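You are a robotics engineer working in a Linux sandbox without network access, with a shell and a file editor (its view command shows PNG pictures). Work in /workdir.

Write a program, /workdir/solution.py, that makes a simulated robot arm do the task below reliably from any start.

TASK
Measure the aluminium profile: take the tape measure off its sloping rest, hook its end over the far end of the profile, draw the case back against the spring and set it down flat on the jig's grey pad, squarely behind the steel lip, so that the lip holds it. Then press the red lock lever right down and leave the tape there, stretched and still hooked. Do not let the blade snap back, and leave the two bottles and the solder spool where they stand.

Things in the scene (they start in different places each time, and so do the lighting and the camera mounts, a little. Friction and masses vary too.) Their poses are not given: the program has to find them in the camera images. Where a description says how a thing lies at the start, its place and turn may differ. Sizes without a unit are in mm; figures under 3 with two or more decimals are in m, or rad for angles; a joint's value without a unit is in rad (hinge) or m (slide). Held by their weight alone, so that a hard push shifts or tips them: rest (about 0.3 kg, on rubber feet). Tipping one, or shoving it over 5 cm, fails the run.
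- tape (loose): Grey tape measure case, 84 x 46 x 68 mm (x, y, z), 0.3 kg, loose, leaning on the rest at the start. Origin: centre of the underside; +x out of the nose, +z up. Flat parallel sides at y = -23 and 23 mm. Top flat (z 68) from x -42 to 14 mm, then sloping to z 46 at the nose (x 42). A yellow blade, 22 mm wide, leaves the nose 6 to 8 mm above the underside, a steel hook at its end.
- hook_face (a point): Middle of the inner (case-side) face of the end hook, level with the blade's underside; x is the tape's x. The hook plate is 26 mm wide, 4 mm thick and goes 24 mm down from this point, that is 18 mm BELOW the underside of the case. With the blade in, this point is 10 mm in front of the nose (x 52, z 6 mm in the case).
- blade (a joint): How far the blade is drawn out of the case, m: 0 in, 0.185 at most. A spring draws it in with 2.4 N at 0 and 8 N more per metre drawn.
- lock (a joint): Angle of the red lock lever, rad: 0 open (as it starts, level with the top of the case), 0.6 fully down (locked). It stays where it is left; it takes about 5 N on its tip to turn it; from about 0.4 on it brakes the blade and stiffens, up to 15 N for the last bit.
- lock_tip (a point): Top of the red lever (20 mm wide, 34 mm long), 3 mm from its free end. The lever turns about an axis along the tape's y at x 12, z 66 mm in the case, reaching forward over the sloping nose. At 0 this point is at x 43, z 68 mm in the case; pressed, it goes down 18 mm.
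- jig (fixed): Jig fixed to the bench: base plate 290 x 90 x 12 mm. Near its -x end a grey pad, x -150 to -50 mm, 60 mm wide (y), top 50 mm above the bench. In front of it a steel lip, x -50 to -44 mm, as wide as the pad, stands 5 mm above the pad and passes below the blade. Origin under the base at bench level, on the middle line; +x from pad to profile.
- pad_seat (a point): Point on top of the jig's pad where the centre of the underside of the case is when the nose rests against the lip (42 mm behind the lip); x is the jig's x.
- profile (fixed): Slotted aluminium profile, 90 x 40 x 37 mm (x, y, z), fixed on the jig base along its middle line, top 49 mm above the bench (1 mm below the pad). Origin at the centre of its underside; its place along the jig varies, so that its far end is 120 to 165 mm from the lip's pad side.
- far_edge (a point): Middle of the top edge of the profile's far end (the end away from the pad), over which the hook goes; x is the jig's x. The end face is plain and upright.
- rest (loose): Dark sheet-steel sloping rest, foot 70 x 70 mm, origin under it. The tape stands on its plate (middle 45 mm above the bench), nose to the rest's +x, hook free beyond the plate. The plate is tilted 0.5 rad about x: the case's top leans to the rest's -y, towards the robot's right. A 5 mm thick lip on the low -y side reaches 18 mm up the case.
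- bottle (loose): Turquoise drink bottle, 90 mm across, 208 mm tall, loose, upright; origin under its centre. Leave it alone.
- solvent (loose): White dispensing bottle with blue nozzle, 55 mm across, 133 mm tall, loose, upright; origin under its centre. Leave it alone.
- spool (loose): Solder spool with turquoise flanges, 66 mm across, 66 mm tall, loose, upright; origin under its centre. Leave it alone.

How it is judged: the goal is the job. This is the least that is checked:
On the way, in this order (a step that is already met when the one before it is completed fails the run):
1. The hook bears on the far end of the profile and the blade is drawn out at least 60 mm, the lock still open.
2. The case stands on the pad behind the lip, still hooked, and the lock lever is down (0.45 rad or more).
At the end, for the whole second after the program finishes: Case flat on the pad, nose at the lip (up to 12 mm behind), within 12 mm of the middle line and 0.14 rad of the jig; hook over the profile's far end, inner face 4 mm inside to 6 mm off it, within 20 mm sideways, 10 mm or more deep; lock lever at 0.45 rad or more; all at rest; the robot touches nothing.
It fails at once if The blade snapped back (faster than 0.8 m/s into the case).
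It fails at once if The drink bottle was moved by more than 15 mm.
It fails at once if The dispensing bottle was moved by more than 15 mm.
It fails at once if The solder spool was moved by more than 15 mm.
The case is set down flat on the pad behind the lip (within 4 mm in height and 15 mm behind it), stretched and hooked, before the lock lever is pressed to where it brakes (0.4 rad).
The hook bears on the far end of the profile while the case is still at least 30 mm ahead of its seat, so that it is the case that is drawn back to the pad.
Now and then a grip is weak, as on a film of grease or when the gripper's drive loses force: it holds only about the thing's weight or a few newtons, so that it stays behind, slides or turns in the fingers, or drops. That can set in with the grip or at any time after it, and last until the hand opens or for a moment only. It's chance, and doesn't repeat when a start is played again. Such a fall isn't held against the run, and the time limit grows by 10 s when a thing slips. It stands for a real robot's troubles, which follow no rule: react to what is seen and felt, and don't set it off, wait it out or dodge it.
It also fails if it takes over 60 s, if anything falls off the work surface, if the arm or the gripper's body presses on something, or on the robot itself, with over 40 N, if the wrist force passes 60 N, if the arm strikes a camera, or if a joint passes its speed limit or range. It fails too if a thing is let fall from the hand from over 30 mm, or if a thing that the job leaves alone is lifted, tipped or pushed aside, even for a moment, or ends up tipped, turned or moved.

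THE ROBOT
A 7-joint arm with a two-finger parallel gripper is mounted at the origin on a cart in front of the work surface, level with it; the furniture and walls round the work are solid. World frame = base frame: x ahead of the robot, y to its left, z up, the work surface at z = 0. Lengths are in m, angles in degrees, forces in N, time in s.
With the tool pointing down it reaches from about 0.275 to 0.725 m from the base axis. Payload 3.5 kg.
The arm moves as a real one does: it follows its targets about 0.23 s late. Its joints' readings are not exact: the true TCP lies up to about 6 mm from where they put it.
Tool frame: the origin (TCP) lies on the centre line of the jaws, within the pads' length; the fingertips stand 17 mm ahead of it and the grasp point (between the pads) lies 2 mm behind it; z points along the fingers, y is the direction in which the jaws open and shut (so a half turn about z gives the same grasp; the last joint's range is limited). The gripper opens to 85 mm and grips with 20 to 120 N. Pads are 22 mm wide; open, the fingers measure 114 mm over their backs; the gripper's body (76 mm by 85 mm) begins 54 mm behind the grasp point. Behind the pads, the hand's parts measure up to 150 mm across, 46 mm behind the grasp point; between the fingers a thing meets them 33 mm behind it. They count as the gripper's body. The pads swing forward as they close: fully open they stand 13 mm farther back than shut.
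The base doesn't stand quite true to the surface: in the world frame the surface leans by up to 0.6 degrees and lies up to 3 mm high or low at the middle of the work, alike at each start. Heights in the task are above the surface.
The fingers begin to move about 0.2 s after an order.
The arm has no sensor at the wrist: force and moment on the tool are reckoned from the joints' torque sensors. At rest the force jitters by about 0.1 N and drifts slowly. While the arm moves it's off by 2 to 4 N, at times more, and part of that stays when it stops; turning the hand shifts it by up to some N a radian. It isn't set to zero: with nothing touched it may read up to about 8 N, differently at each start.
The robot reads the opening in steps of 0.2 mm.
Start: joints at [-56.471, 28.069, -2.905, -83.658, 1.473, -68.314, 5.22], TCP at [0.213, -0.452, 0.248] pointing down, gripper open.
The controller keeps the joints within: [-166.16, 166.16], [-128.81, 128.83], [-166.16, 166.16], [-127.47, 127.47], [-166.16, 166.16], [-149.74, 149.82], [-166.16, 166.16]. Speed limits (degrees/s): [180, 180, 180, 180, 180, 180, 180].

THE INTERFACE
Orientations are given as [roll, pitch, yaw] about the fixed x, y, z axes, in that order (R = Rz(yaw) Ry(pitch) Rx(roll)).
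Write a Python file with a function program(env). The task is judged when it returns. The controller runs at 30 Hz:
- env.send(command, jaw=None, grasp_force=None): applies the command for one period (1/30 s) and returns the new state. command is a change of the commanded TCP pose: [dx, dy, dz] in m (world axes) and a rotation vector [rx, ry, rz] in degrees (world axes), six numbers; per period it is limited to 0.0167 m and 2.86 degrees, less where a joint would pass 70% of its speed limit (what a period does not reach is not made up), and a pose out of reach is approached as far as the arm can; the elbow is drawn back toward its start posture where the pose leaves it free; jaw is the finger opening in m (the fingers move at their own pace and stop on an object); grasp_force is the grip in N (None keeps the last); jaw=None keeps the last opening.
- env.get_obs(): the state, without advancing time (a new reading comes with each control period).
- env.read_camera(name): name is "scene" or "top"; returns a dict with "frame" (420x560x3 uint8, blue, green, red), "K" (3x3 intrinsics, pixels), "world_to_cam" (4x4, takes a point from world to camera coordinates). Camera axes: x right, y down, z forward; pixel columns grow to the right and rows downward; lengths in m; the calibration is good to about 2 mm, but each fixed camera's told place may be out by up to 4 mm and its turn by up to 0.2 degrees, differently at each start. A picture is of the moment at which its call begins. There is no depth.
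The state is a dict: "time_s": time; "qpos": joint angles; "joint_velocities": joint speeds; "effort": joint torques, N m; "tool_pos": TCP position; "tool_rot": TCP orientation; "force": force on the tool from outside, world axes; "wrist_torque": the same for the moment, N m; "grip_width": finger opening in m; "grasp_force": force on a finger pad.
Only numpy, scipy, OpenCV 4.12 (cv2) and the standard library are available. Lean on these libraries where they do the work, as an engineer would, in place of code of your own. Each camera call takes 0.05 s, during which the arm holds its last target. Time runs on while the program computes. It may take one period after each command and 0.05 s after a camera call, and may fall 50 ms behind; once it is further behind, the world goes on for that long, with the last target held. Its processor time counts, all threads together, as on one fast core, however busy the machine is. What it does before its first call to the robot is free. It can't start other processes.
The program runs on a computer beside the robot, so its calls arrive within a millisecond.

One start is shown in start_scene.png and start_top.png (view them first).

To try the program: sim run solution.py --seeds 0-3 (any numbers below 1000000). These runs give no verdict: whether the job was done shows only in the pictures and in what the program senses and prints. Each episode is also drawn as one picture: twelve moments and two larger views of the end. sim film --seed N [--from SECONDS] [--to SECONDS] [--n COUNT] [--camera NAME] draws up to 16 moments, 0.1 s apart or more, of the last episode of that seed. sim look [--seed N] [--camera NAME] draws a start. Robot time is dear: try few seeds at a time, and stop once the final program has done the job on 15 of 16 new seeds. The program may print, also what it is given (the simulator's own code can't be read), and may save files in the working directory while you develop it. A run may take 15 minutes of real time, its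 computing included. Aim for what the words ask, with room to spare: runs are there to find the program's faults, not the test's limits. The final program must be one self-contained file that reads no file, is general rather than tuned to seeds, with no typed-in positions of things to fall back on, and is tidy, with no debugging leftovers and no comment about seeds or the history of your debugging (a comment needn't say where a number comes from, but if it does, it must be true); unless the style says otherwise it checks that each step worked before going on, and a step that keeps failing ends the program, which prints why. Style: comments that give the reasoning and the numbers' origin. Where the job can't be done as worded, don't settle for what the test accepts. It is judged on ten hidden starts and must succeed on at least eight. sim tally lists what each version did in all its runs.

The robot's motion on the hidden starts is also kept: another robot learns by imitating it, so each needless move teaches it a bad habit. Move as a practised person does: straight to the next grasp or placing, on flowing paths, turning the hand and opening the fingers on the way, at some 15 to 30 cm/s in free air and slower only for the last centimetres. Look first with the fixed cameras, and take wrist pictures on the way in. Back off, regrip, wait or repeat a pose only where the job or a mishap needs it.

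View /workdir/start_scene.png

View /workdir/start_top.png

```bash
cd /workdir; ls -la; sim --help; sim run --help; sim look --help; sim film --help; nproc; python3 -V; python3 -c "import matplotlib"
```

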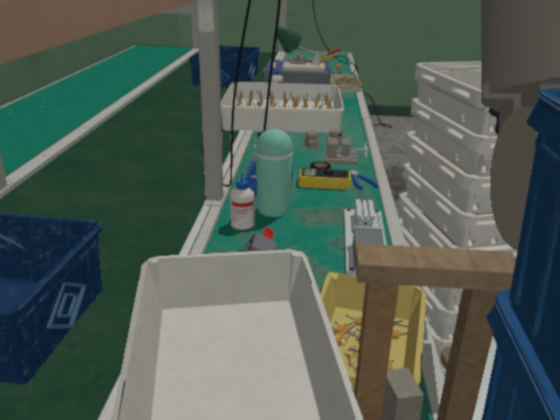

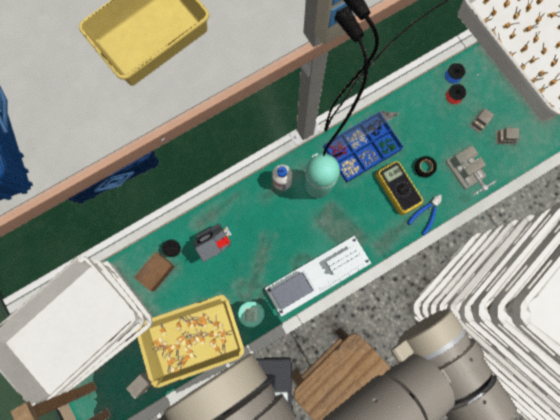

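```text
total 664
drwxr-xr-x  3 agent agent   4096 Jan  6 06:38 .
drwxr-xr-x 23 root  root    4096 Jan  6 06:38 ..
drwxr-xr-x  2 agent agent   4096 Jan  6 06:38 pics
-rw-r--r--  1 agent agent 252724 Jan  1  1970 start_scene.png
-rw-r--r--  1 agent agent 411513 Jan  1  1970 start_top.png
usage: sim [-h] {run,look,film,tally} ...

positional arguments:
  {run,look,film,tally}

options:
  -h, --help            show this help message and exit
usage: sim run [-h] [--seeds SEEDS] [--film] program

positional arguments:
  program

options:
  -h, --help     show this help message and exit
  --seeds SEEDS
  --film
usage: sim look [-h] [--seed SEED] [--camera CAMERA]

options:
  -h, --help       show this help message and exit
  --seed SEED
  --camera CAMERA
usage: sim film [-h] [--seed SEED] [--from START] [--to STOP] [--n N]
                [--camera CAMERA]

options:
  -h, --help       show this help message and exit
  --seed SEED
  --from START
  --to STOP
  --n N
  --camera CAMERA
4
Python 3.13.15
Traceback (most recent call last):
  File "<string>", line 1, in <module>
    import matplotlib
ModuleNotFoundError: No module named 'matplotlib'
```

```bash
cd /workdir; mkdir -p data; cat > grab.py <<'E'
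import numpy as np, pickle, os, time
def program(env):
    o=env.get_obs()
    d={'obs':o}
    for n in ('scene','top'):
        d[n]=[env.read_camera(n) for _ in range(3)]
    k=len(os.listdir('data'))
    pickle.dump(d,open('data/s%d_%d.pkl'%(k,os.getpid()),'wb'))
    np.set_printoptions(precision=4,suppress=True)
    print(k,o)
    for n in ('scene','top'):
        c=d[n][0];print(n,c['K'],np.linalg.inv(c['world_to_cam']))
E
time sim run grab.py --seeds 0-1; ls data pics; sim look --seed 2; sim tally
```

```text
seed 0: ran (1.6 s)
  peaks (forces smoothed over 0.04 s; joint_speed as a share of its limit): {'wrist_N': 0.06, 'joint_speed': 0.0}
  printed:
    1 {'time_s': 0.0, 'qpos': array([-56.4677,  28.0718,  -2.8017, -84.0289,   1.5305, -68.3117,
             5.2198]), 'joint_velocities': array([-0.0668, -0.0783, -0.0626, -0.0103,  0.1048,  0.2449,  0.0134]), 'effort': array([ -2.512 , -78.5238,  -9.9594,  25.4964,  -3.5287,   0.5533,
             0.1466]), 'tool_pos': array([ 0.2125, -0.4494,  0.2461]), 'tool_rot': array([-179.9344,    0.3854,  -64.7342]), 'force': array([ 2.7012,  3.5752, -5.8853]), 'wrist_torque': array([ 0.5468, -0.1904,  0.1332]), 'grasp_force': 0.0, 'grip_width': 0.085324}
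    scene [[526.0045   0.     284.7032]
     [  0.     526.0045 209.837 ]
     [  0.       0.       1.    ]] [[-0.8618 -0.1833  0.473   0.0372]
     [-0.5065  0.3631 -0.7821  0.7136]
     [-0.0284 -0.9135 -0.4058  0.5403]
     [ 0.      0.      0.      1.    ]]
    top [[499.4151   0.     284.4584]
     [  0.     499.4151 217.784 ]
     [  0.       0.       1.    ]] [[ 0.004  -0.9856  0.1691  0.3749]
     [-1.     -0.0045 -0.0028 -0.1261]
     [ 0.0035 -0.1691 -0.9856  1.387 ]
     [ 0.      0.      0.      1.    ]]
seed 1: ran (1.6 s)
  peaks (forces smoothed over 0.04 s; joint_speed as a share of its limit): {'wrist_N': 0.06, 'joint_speed': 0.0}
  printed:
    0 {'time_s': 0.0, 'qpos': array([-56.4676,  28.0719,  -2.8019, -84.029 ,   1.5306, -68.3114,
             5.2196]), 'joint_velocities': array([-0.0445, -0.0217,  0.2281,  0.1215,  0.1239,  0.1292,  0.057 ]), 'effort': array([  0.5875, -76.3467,  -7.3538,  22.107 ,  -1.5926,  -0.8713,
            -0.0455]), 'tool_pos': array([ 0.2125, -0.4494,  0.2461]), 'tool_rot': array([-179.9344,    0.3853,  -64.734 ]), 'force': array([ 0.0858, -4.5608, -1.5487]), 'wrist_torque': array([ 0.0098,  0.0065, -0.0482]), 'grasp_force': 0.0, 'grip_width': 0.085324}
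    scene [[526.0045   0.     284.7032]
     [  0.     526.0045 209.837 ]
     [  0.       0.       1.    ]] [[-0.8422 -0.2152  0.4944  0.0525]
     [-0.5391  0.3506 -0.7658  0.7314]
     [-0.0085 -0.9114 -0.4113  0.545 ]
     [ 0.      0.      0.      1.    ]]
    top [[499.4151   0.     284.4584]
     [  0.     499.4151 217.784 ]
     [  0.       0.       1.    ]] [[-0.0192 -0.9893  0.1447  0.3772]
     [-0.9998  0.0181 -0.009  -0.1375]
     [ 0.0063 -0.1448 -0.9894  1.3841]
     [ 0.      0.      0.      1.    ]]
2 run
data:
s0_868.pkl
s1_869.pkl

pics:
picture: /workdir/pics/look_1.png
version 1, grab.py: 2 runs, on seeds 0-1; peak wrist force 0 N, highest fall 0 mm, largest shift of a thing to be left alone 0 mm
The program as it stands hasn't run.

real	0m14.273s
user	0m0.043s
sys	0m0.004s
```

View /workdir/pics/look_1.png

```bash
cd /workdir; cat > v.py <<'E'
import pickle,glob,cv2,numpy as np
for i,f in enumerate(sorted(glob.glob('data/s*.pkl'))):
    d=pickle.load(open(f,'rb'))
    t=d['top'][0]['frame'];s=d['scene'][0]['frame']
    print(np.std(t.astype(float)-d['top'][1]['frame']))
    cv2.imwrite('t%d.png'%i,cv2.resize(t[150:360,130:410],None,fx=5,fy=5,interpolation=cv2.INTER_CUBIC))
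    cv2.imwrite('s%d.png'%i,cv2.resize(s[110:320,170:450],None,fx=5,fy=5,interpolation=cv2.INTER_CUBIC))
E
python3 v.py
```

View /workdir/t0.png

View /workdir/s0.png

View /workdir/t1.png

View /workdir/s1.png

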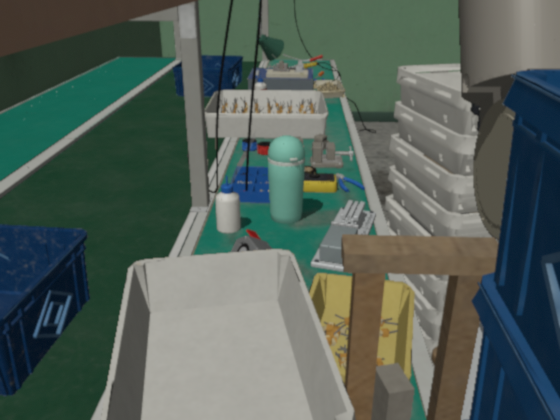

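```text
2.372453862157921
2.389139759717737
```

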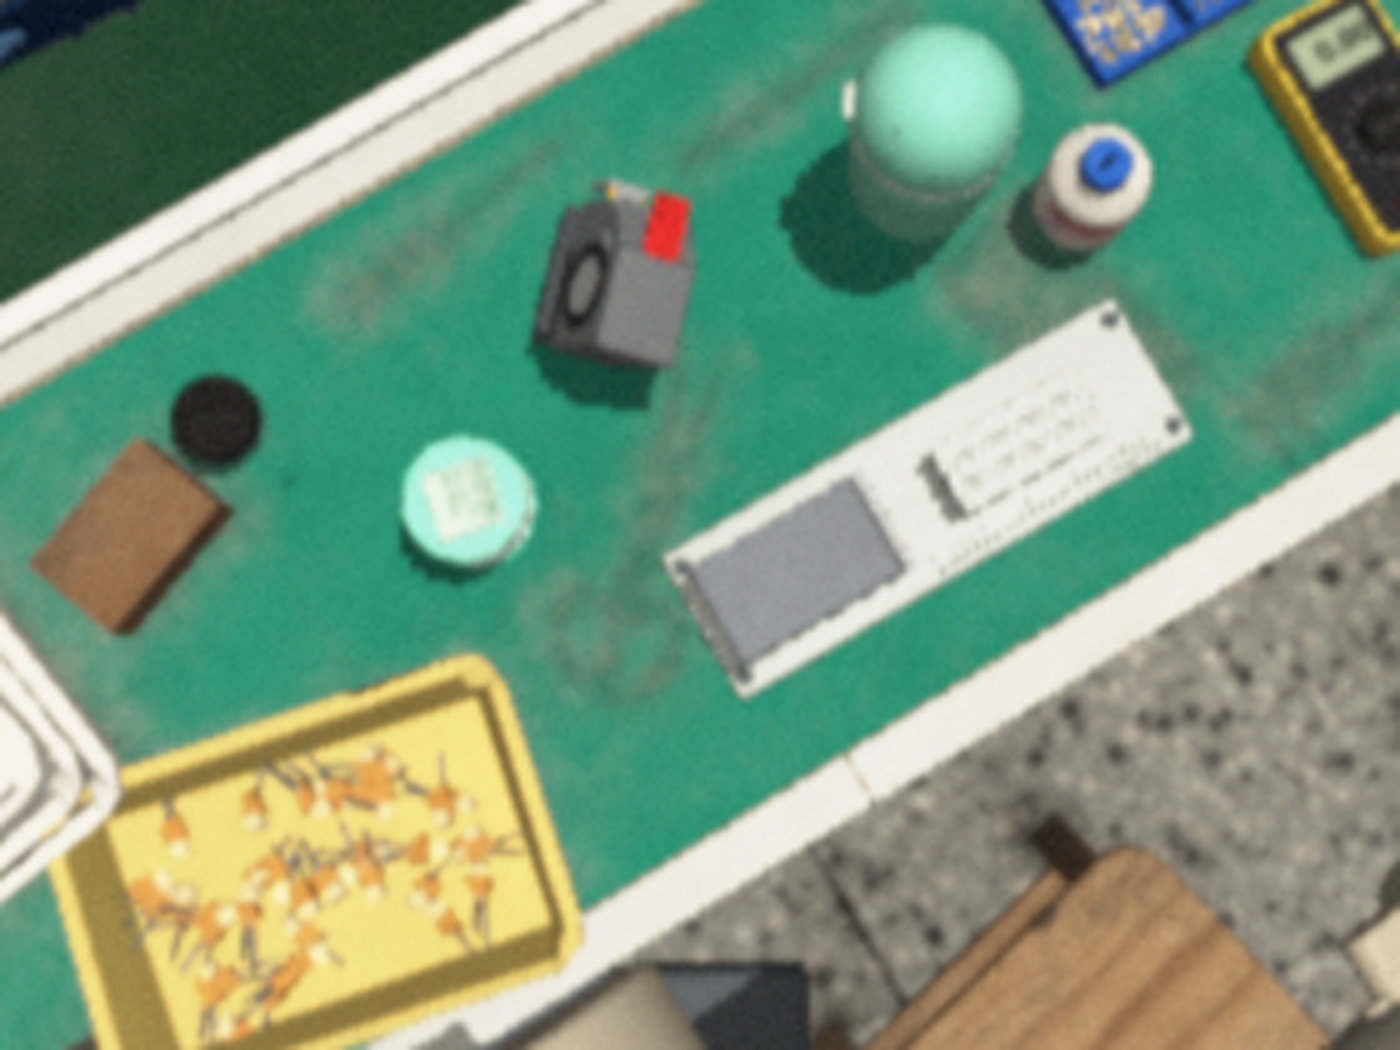

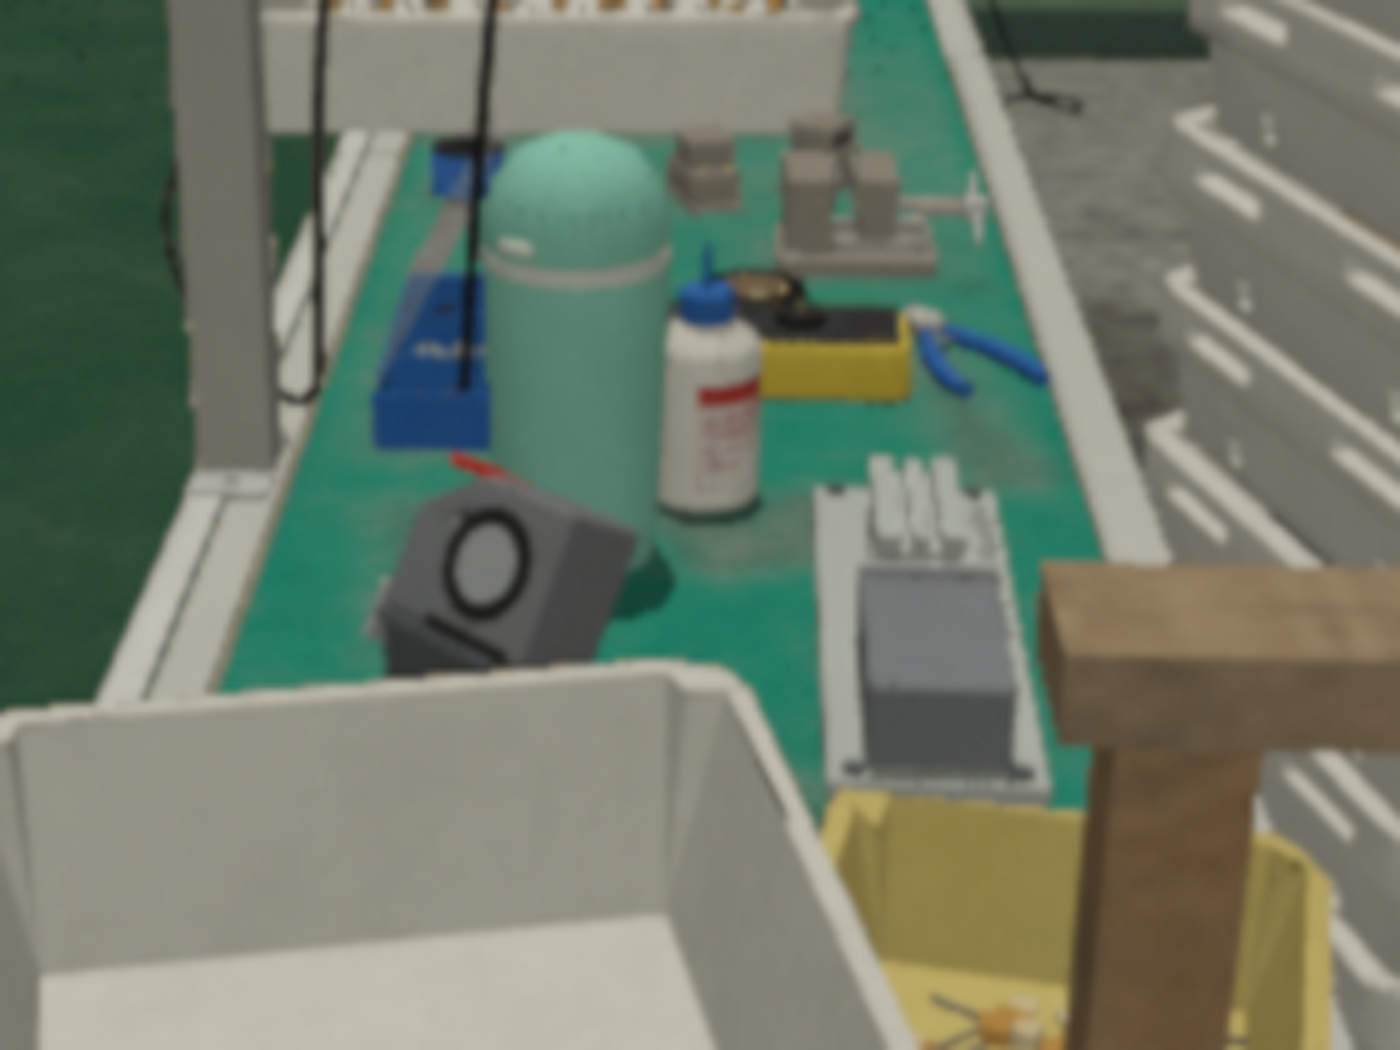

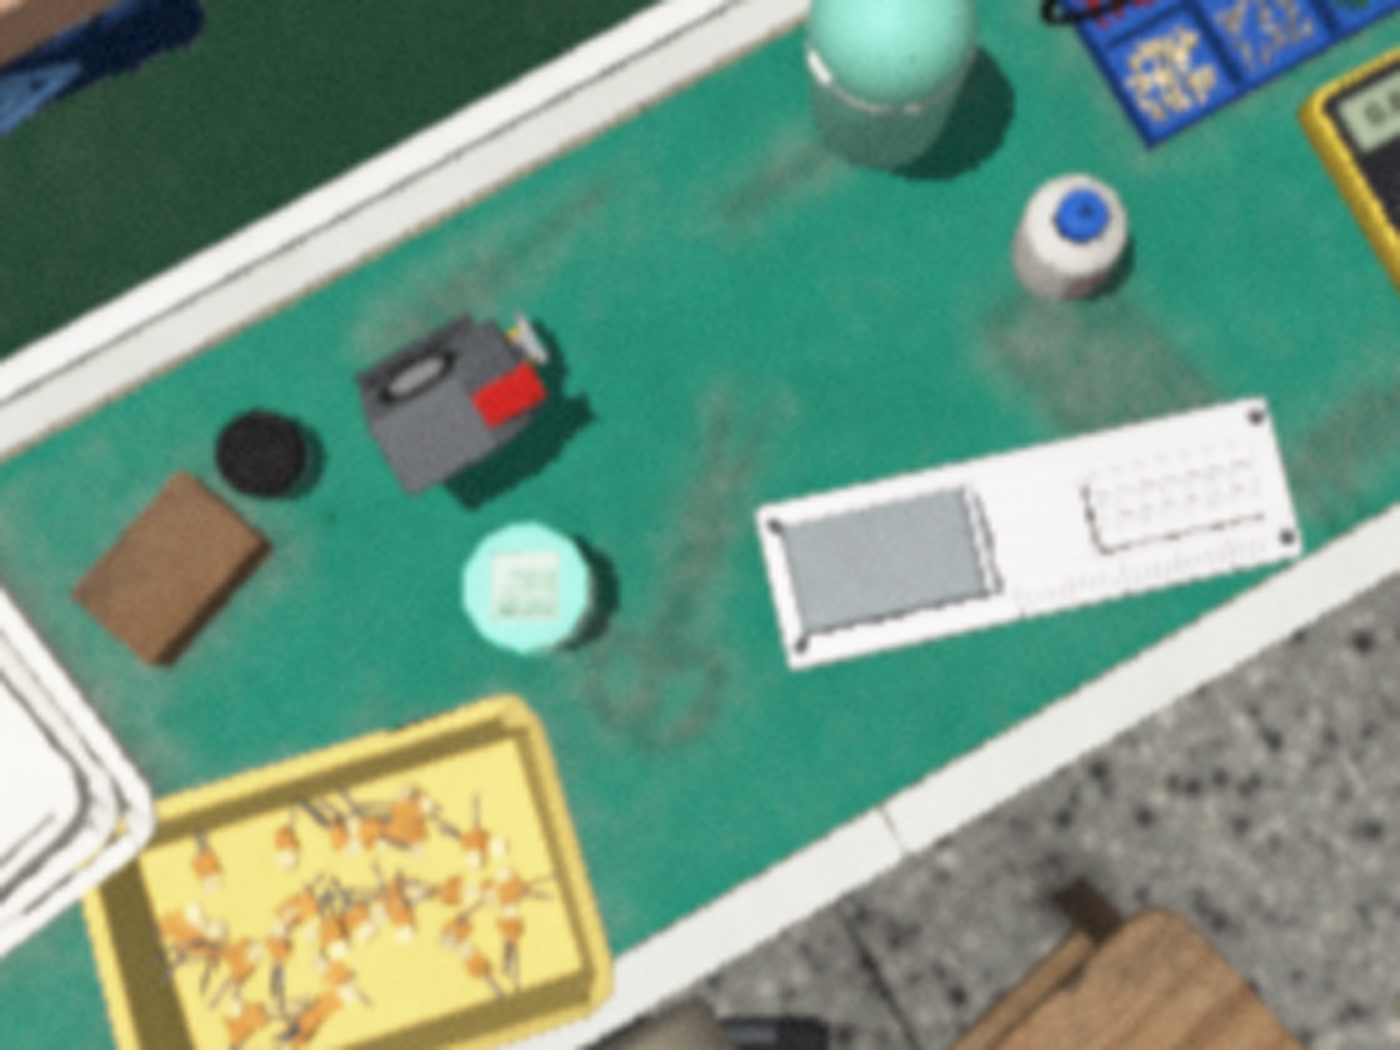

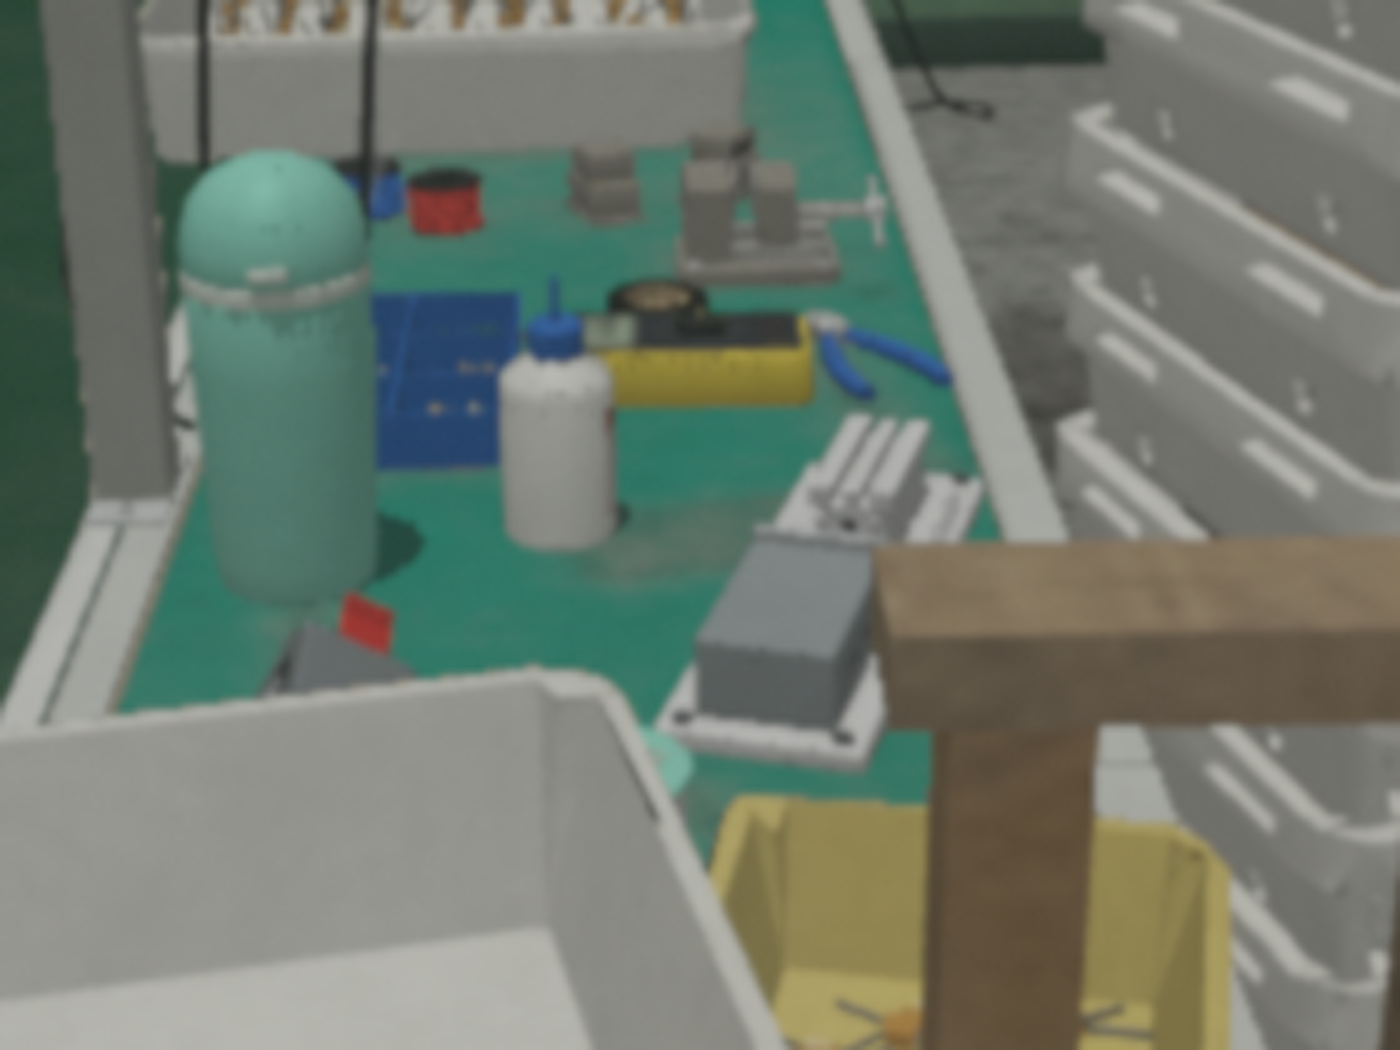

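```bash
cd /workdir; rm data/*; cat > grab.py <<'E'
import numpy as np, pickle
def program(env):
    d={'obs':env.get_obs()}
    for n in ('scene','top'):
        d[n]=[env.read_camera(n) for _ in range(3)]
    k='%05d'%(int(abs(d['top'][0]['world_to_cam'][0,3])*1e7)%100000)
    pickle.dump(d,open('data/k%s.pkl'%k,'wb'))
    print('KEY',k)
E
sim run grab.py --seeds 0-19 > g.log; python3 - <<'E'
import re,os
t=open('g.log').read()
for s,k in re.findall(r'seed (\d+):.*?KEY (\d+)',t,re.S): os.rename('data/k%s.pkl'%k,'data/s%03d.pkl'%int(s))
E
cat > v.py <<'E'
import pickle,glob,cv2,numpy as np
T=[];S=[]
for i,f in enumerate(sorted(glob.glob('data/s*.pkl'))):
    d=pickle.load(open(f,'rb'))
    t=d['top'][0]['frame'];s=d['scene'][0]['frame']
    a=cv2.resize(t[140:350,150:410],None,fx=1.5,fy=1.5,interpolation=cv2.INTER_CUBIC);cv2.putText(a,str(i),(5,20),0,.7,(0,0,255),2);T.append(a)
    a=cv2.resize(s[120:300,190:410],None,fx=1.8,fy=1.8,interpolation=cv2.INTER_CUBIC);cv2.putText(a,str(i),(5,20),0,.7,(0,0,255),2);S.append(a)
for n,L in (('t',T),('s',S)):
    cv2.imwrite(n+'0.png',np.vstack([np.hstack(L[i:i+5]) for i in range(0,20,5)]))
E
python3 v.py
```

View /workdir/t0.png

View /workdir/s0.png

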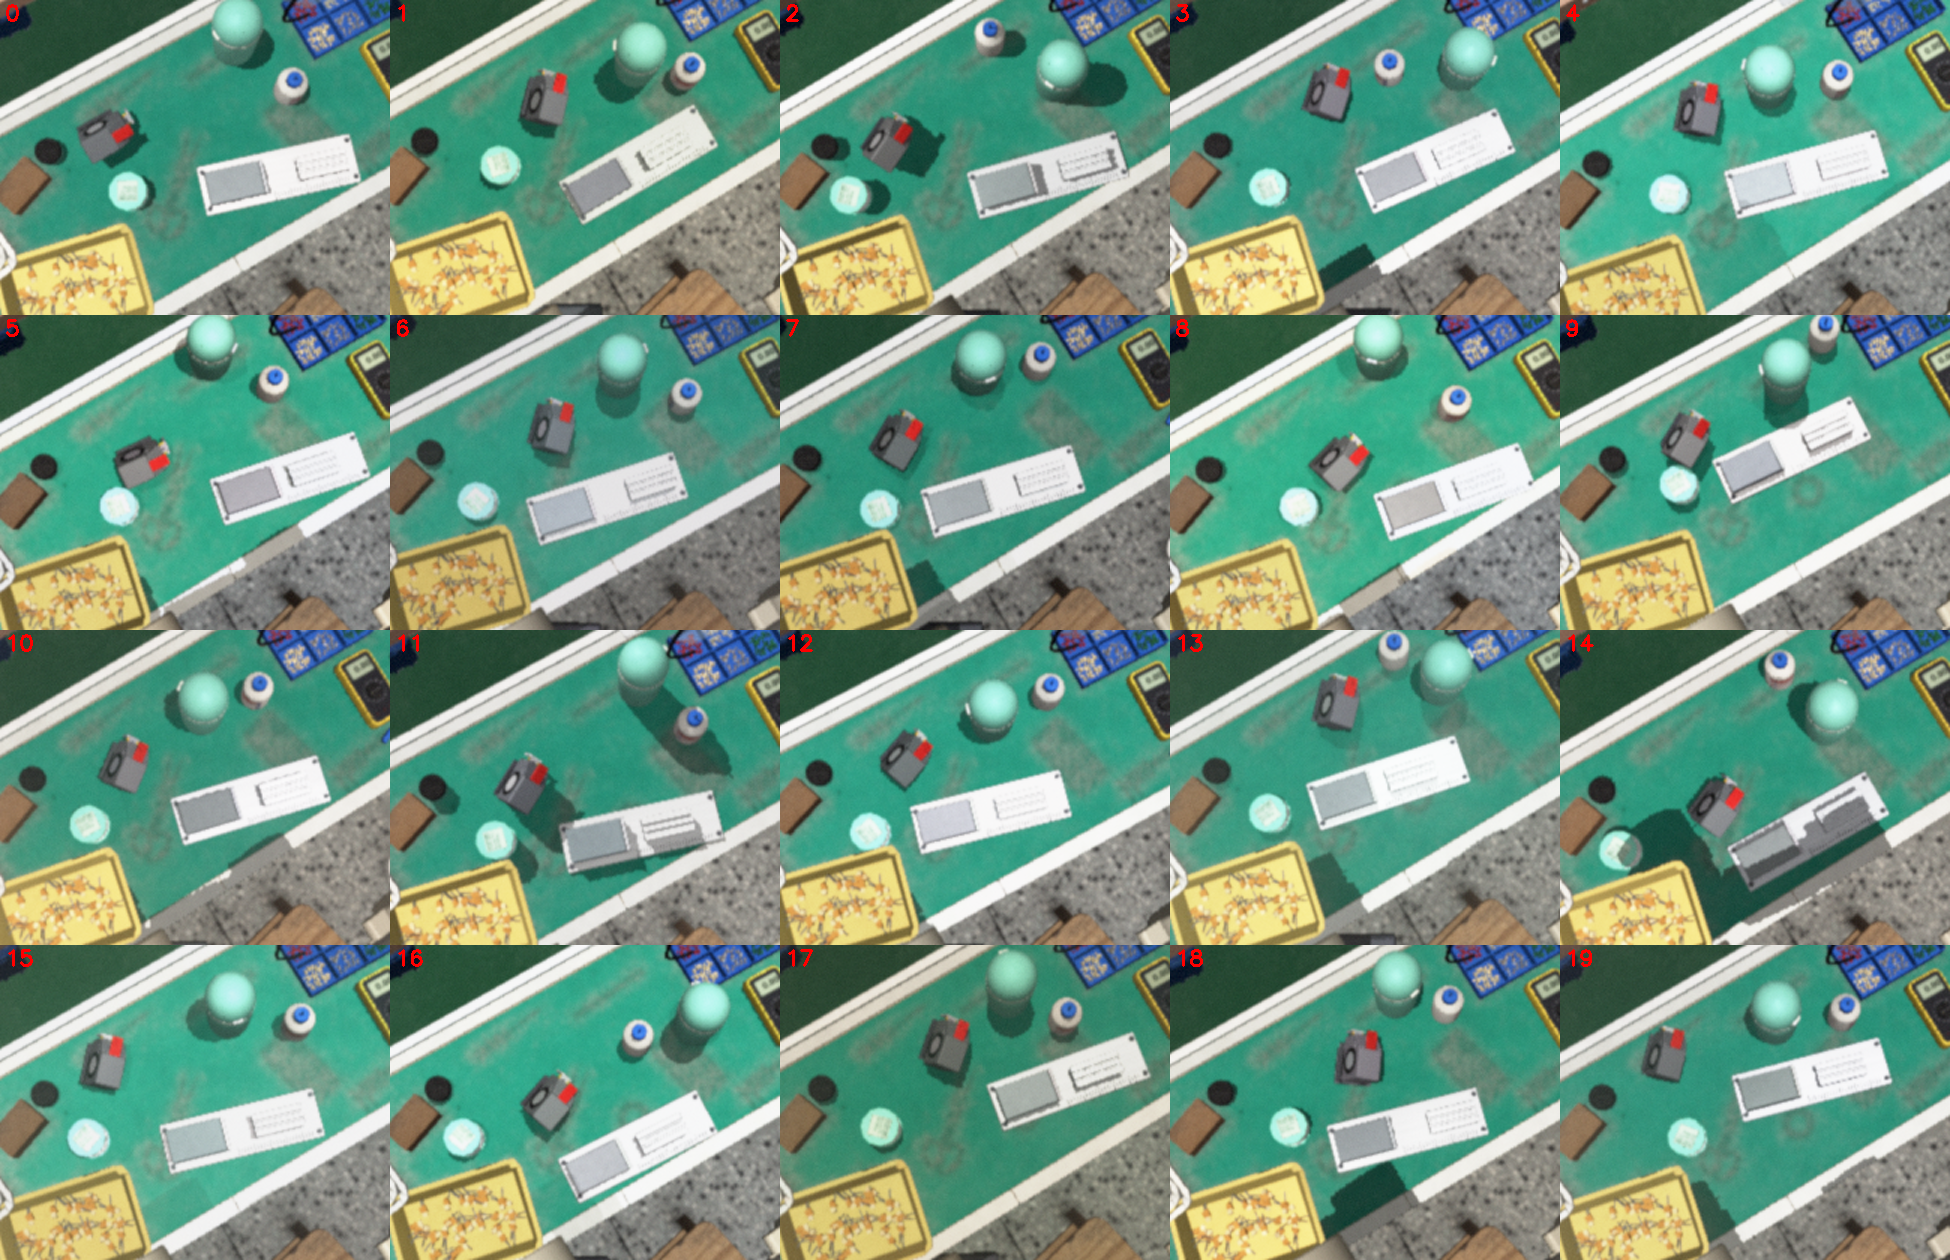

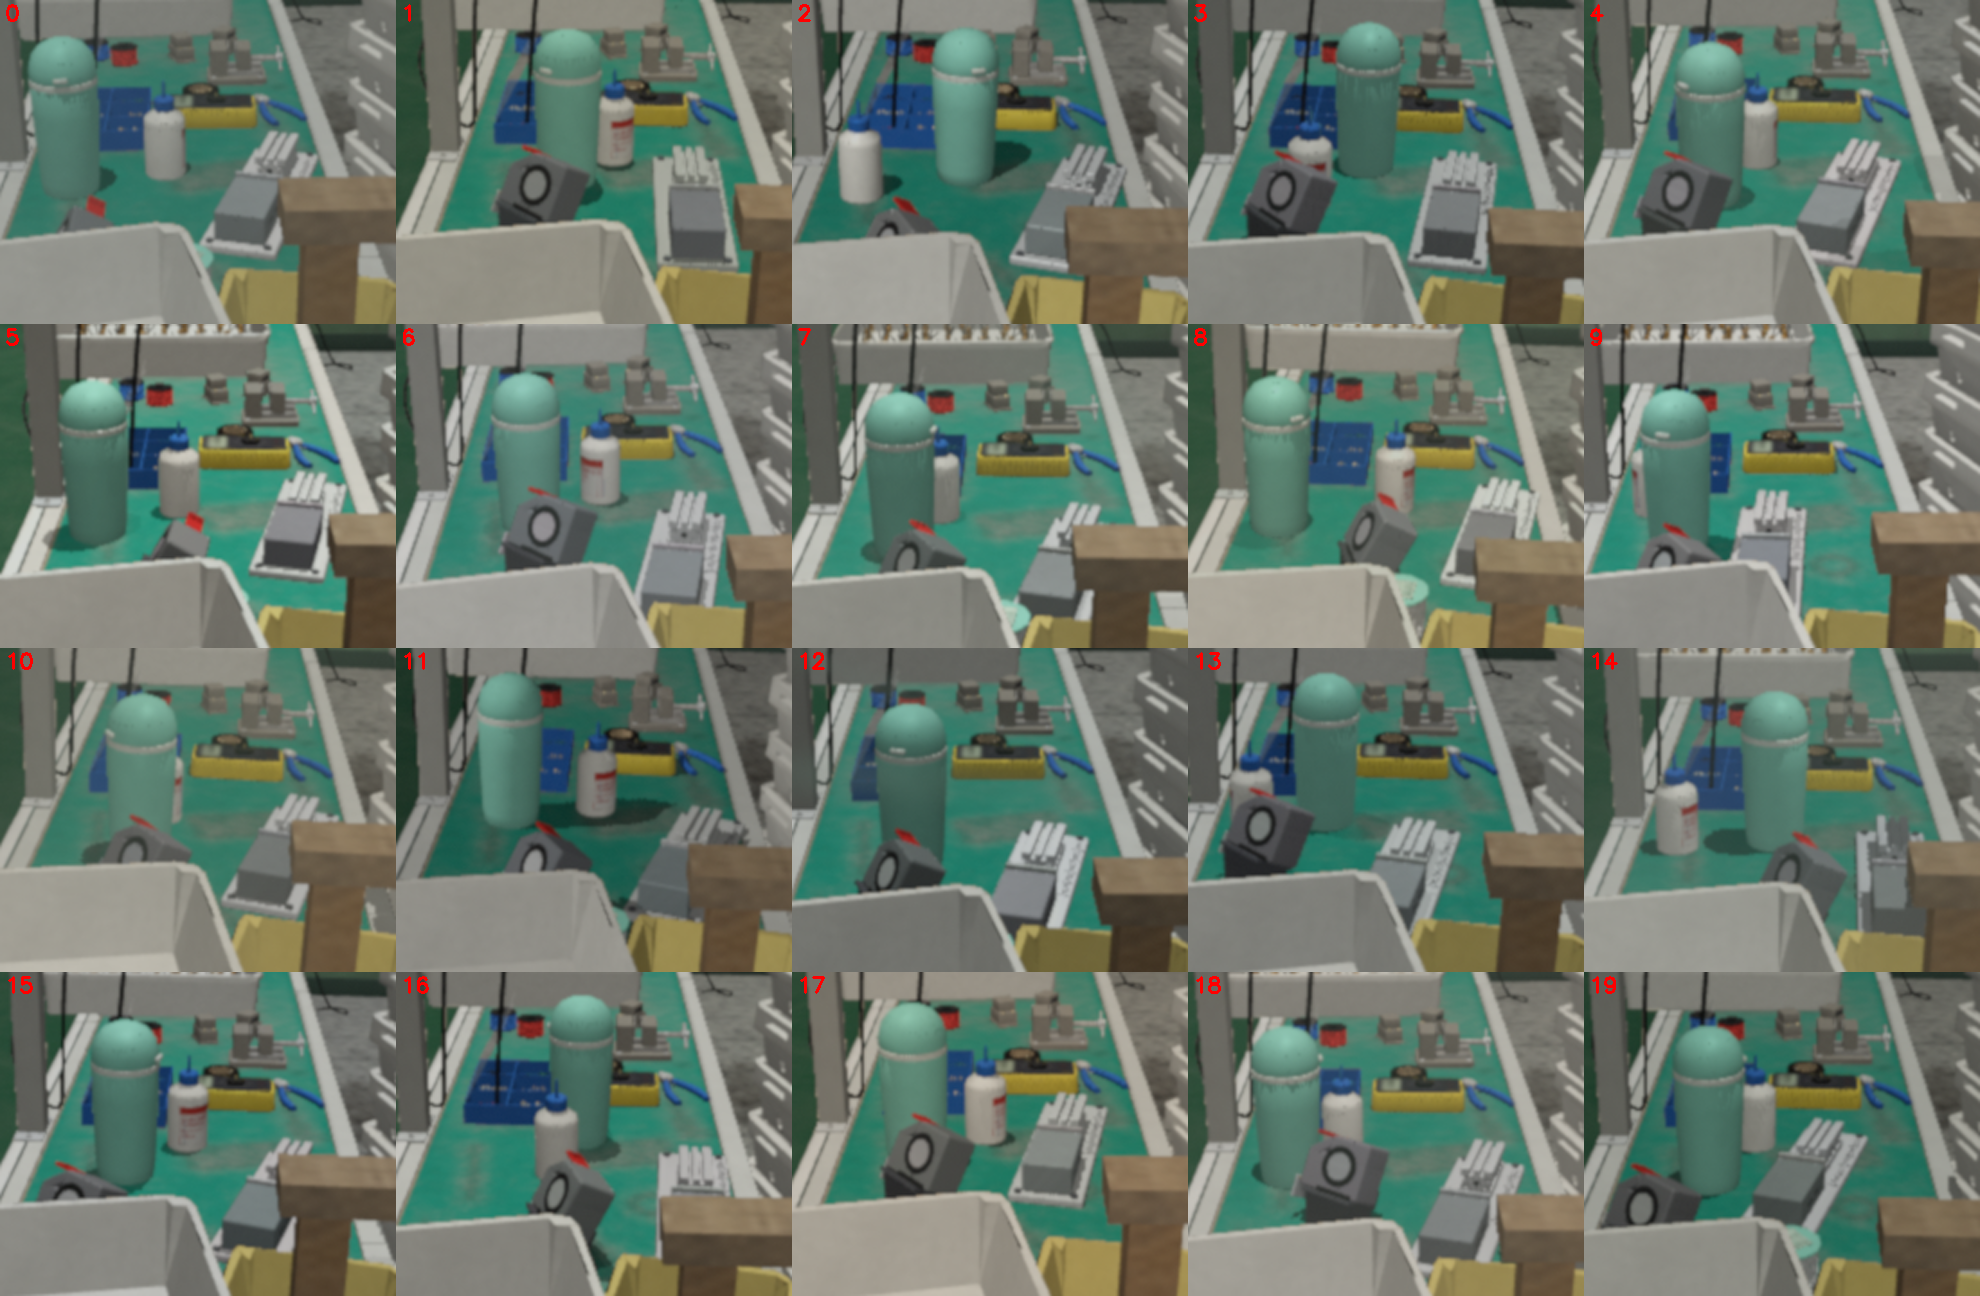

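```bash
cd /workdir; cat > p0.py <<'E'
import pickle,glob,cv2,numpy as np,time
from scipy.optimize import minimize
from scipy.ndimage import map_coordinates
def proj(c,P):
    Q=P@c['world_to_cam'][:3,:3].T+c['world_to_cam'][:3,3]
    return (Q@c['K'].T)[...,:2]/Q[...,2:]
def rect(c,img,o,yaw,xs,ys,z):
    X,Y=np.meshgrid(xs,ys);cs,sn=np.cos(yaw),np.sin(yaw)
    uv=proj(c,np.stack([o[0]+cs*X-sn*Y,o[1]+sn*X+cs*Y,X*0+z],-1)).astype('f')
    return cv2.remap(img,uv[...,0],uv[...,1],cv2.INTER_CUBIC)
def green(f): return (f[...,1]-f[...,2])/(f[...,1]+f[...,2]+10)
def jig(c,f):
    xs=np.arange(.1,.85,.005);ys=np.arange(-.5,.4,.005)
    g=rect(c,np.clip(green(f)/.25,0,1),(0,0),0,xs,ys,.012)
    best=(-9,)
    for a in np.radians(np.arange(-180,0,4)):
        X,Y=np.meshgrid(*[np.arange(-34,35)*.005]*2);u=abs(X*np.cos(a)+Y*np.sin(a));v=abs(-X*np.sin(a)+Y*np.cos(a))
        i=(u<.145)&(v<.045);o=(u<.16)&(v<.06)&~i
        s=cv2.filter2D(g,-1,(o/o.sum()-i/i.sum()).astype('f'))
        _,m,_,l=cv2.minMaxLoc(s)
        if m>best[0]:best=(m,xs[l[0]],ys[l[1]],a)
    G=green(f)
    t=np.linspace(-1,1,40)
    P=np.vstack([np.c_[t*.14,t*0+s*.045,t*0,t*0+s] for s in(1,-1)]+[np.c_[t*0+s*.145,t*.04,t*0+s,t*0][::3] for s in(1,-1)])
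    def cost(p):
        R=np.array([[np.cos(p[2]),-np.sin(p[2])],[np.sin(p[2]),np.cos(p[2])]]);r=0
        for s in(1,-1):
            uv=proj(c,np.c_[(P[:,:2]+s*.003*P[:,2:])@R.T+p[:2],np.full(len(P),.012)])
            r-=s*map_coordinates(f[...,2]**.5*-1,uv.T[::-1],order=1).mean()
        return r
    p=np.array(best[1:]);r=minimize(cost,p,method='Nelder-Mead',options=dict(initial_simplex=np.vstack([p,p+np.diag([.003,.003,.02])]),xatol=1e-4))
    return best[0],r.x
if __name__=='__main__':
  T=[];S=[]
  for i,fn in enumerate(sorted(glob.glob('data/s*.pkl'))):
    d=pickle.load(open(fn,'rb'));c=d['top'][0];f=np.mean([k['frame'] for k in d['top']],0).astype('f')
    t=time.time();m,p=jig(c,f);print(i,round(m,2),p.round(3),np.degrees(p[2]).round(1),time.time()-t)
    xs=np.arange(-.17,.17,.0007);ys=np.arange(.06,-.06,-.0007)
    a=rect(c,f,p,p[2],xs,ys,.05);a=255*(np.clip(a,0,255)/255)**3
    for x in np.arange(-.15,.16,.05): a[:8,int((x+.17)/.0007)]=(0,0,255)
    T.append(a)
    c=d['scene'][0];f=np.mean([k['frame'] for k in d['scene']],0).astype('f')
    a=rect(c,f,p,p[2],xs,ys,.05)
    for x in np.arange(-.15,.16,.05): a[:8,int((x+.17)/.0007)]=(0,0,255)
    S.append(a)
  for n,L in (('t',T),('s',S)):
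    cv2.imwrite(n+'0.png',np.vstack([np.hstack(L[i:i+4]) for i in range(0,20,4)]))
E
python3 p0.py
```

View /workdir/t0.png

View /workdir/s0.png

```text
0 0.82 [ 0.505 -0.27  -1.349] -77.3 0.49111247062683105
1 0.84 [ 0.49  -0.233 -1.067] -61.1 0.4883260726928711
2 0.72 [ 0.482 -0.261 -1.322] -75.7 0.4808037281036377
3 0.84 [ 0.508 -0.257 -1.182] -67.7 0.5011956691741943
4 0.84 [ 0.509 -0.231 -1.332] -76.3 0.4837217330932617
5 0.83 [ 0.513 -0.308 -1.266] -72.5 0.491832971572876
6 0.84 [ 0.465 -0.181 -1.235] -70.8 0.4900081157684326
7 0.81 [ 0.479 -0.203 -1.291] -73.9 0.5108687877655029
8 0.71 [ 0.49  -0.302 -1.248] -71.5 0.5042684078216553
9 0.85 [ 0.57  -0.182 -1.117] -64.0 0.49312305450439453
10 0.78 [ 0.493 -0.253 -1.308] -74.9 0.48031067848205566
11 0.76 [ 0.46  -0.231 -1.337] -76.6 0.491016149520874
12 0.86 [ 0.479 -0.169 -1.3  ] -74.5 0.4842221736907959
13 0.74 [ 0.516 -0.163 -1.273] -73.0 0.4955270290374756
14 0.8 [ 0.458 -0.219 -1.092] -62.5 0.4900088310241699
15 0.81 [ 0.471 -0.206 -1.336] -76.6 0.49302005767822266
16 0.69 [ 0.432 -0.224 -1.101] -63.1 0.496415376663208
17 0.79 [ 0.544 -0.298 -1.241] -71.1 0.47810816764831543
18 0.85 [ 0.471 -0.193 -1.325] -75.9 0.4891486167907715
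19 0.84 [ 0.571 -0.236 -1.33 ] -76.2 0.4840099811553955
[ WARN:0@11.805] global loadsave.cpp:1063 imwrite_ Unsupported depth image for selected encoder is fallbacked to CV_8U.
```

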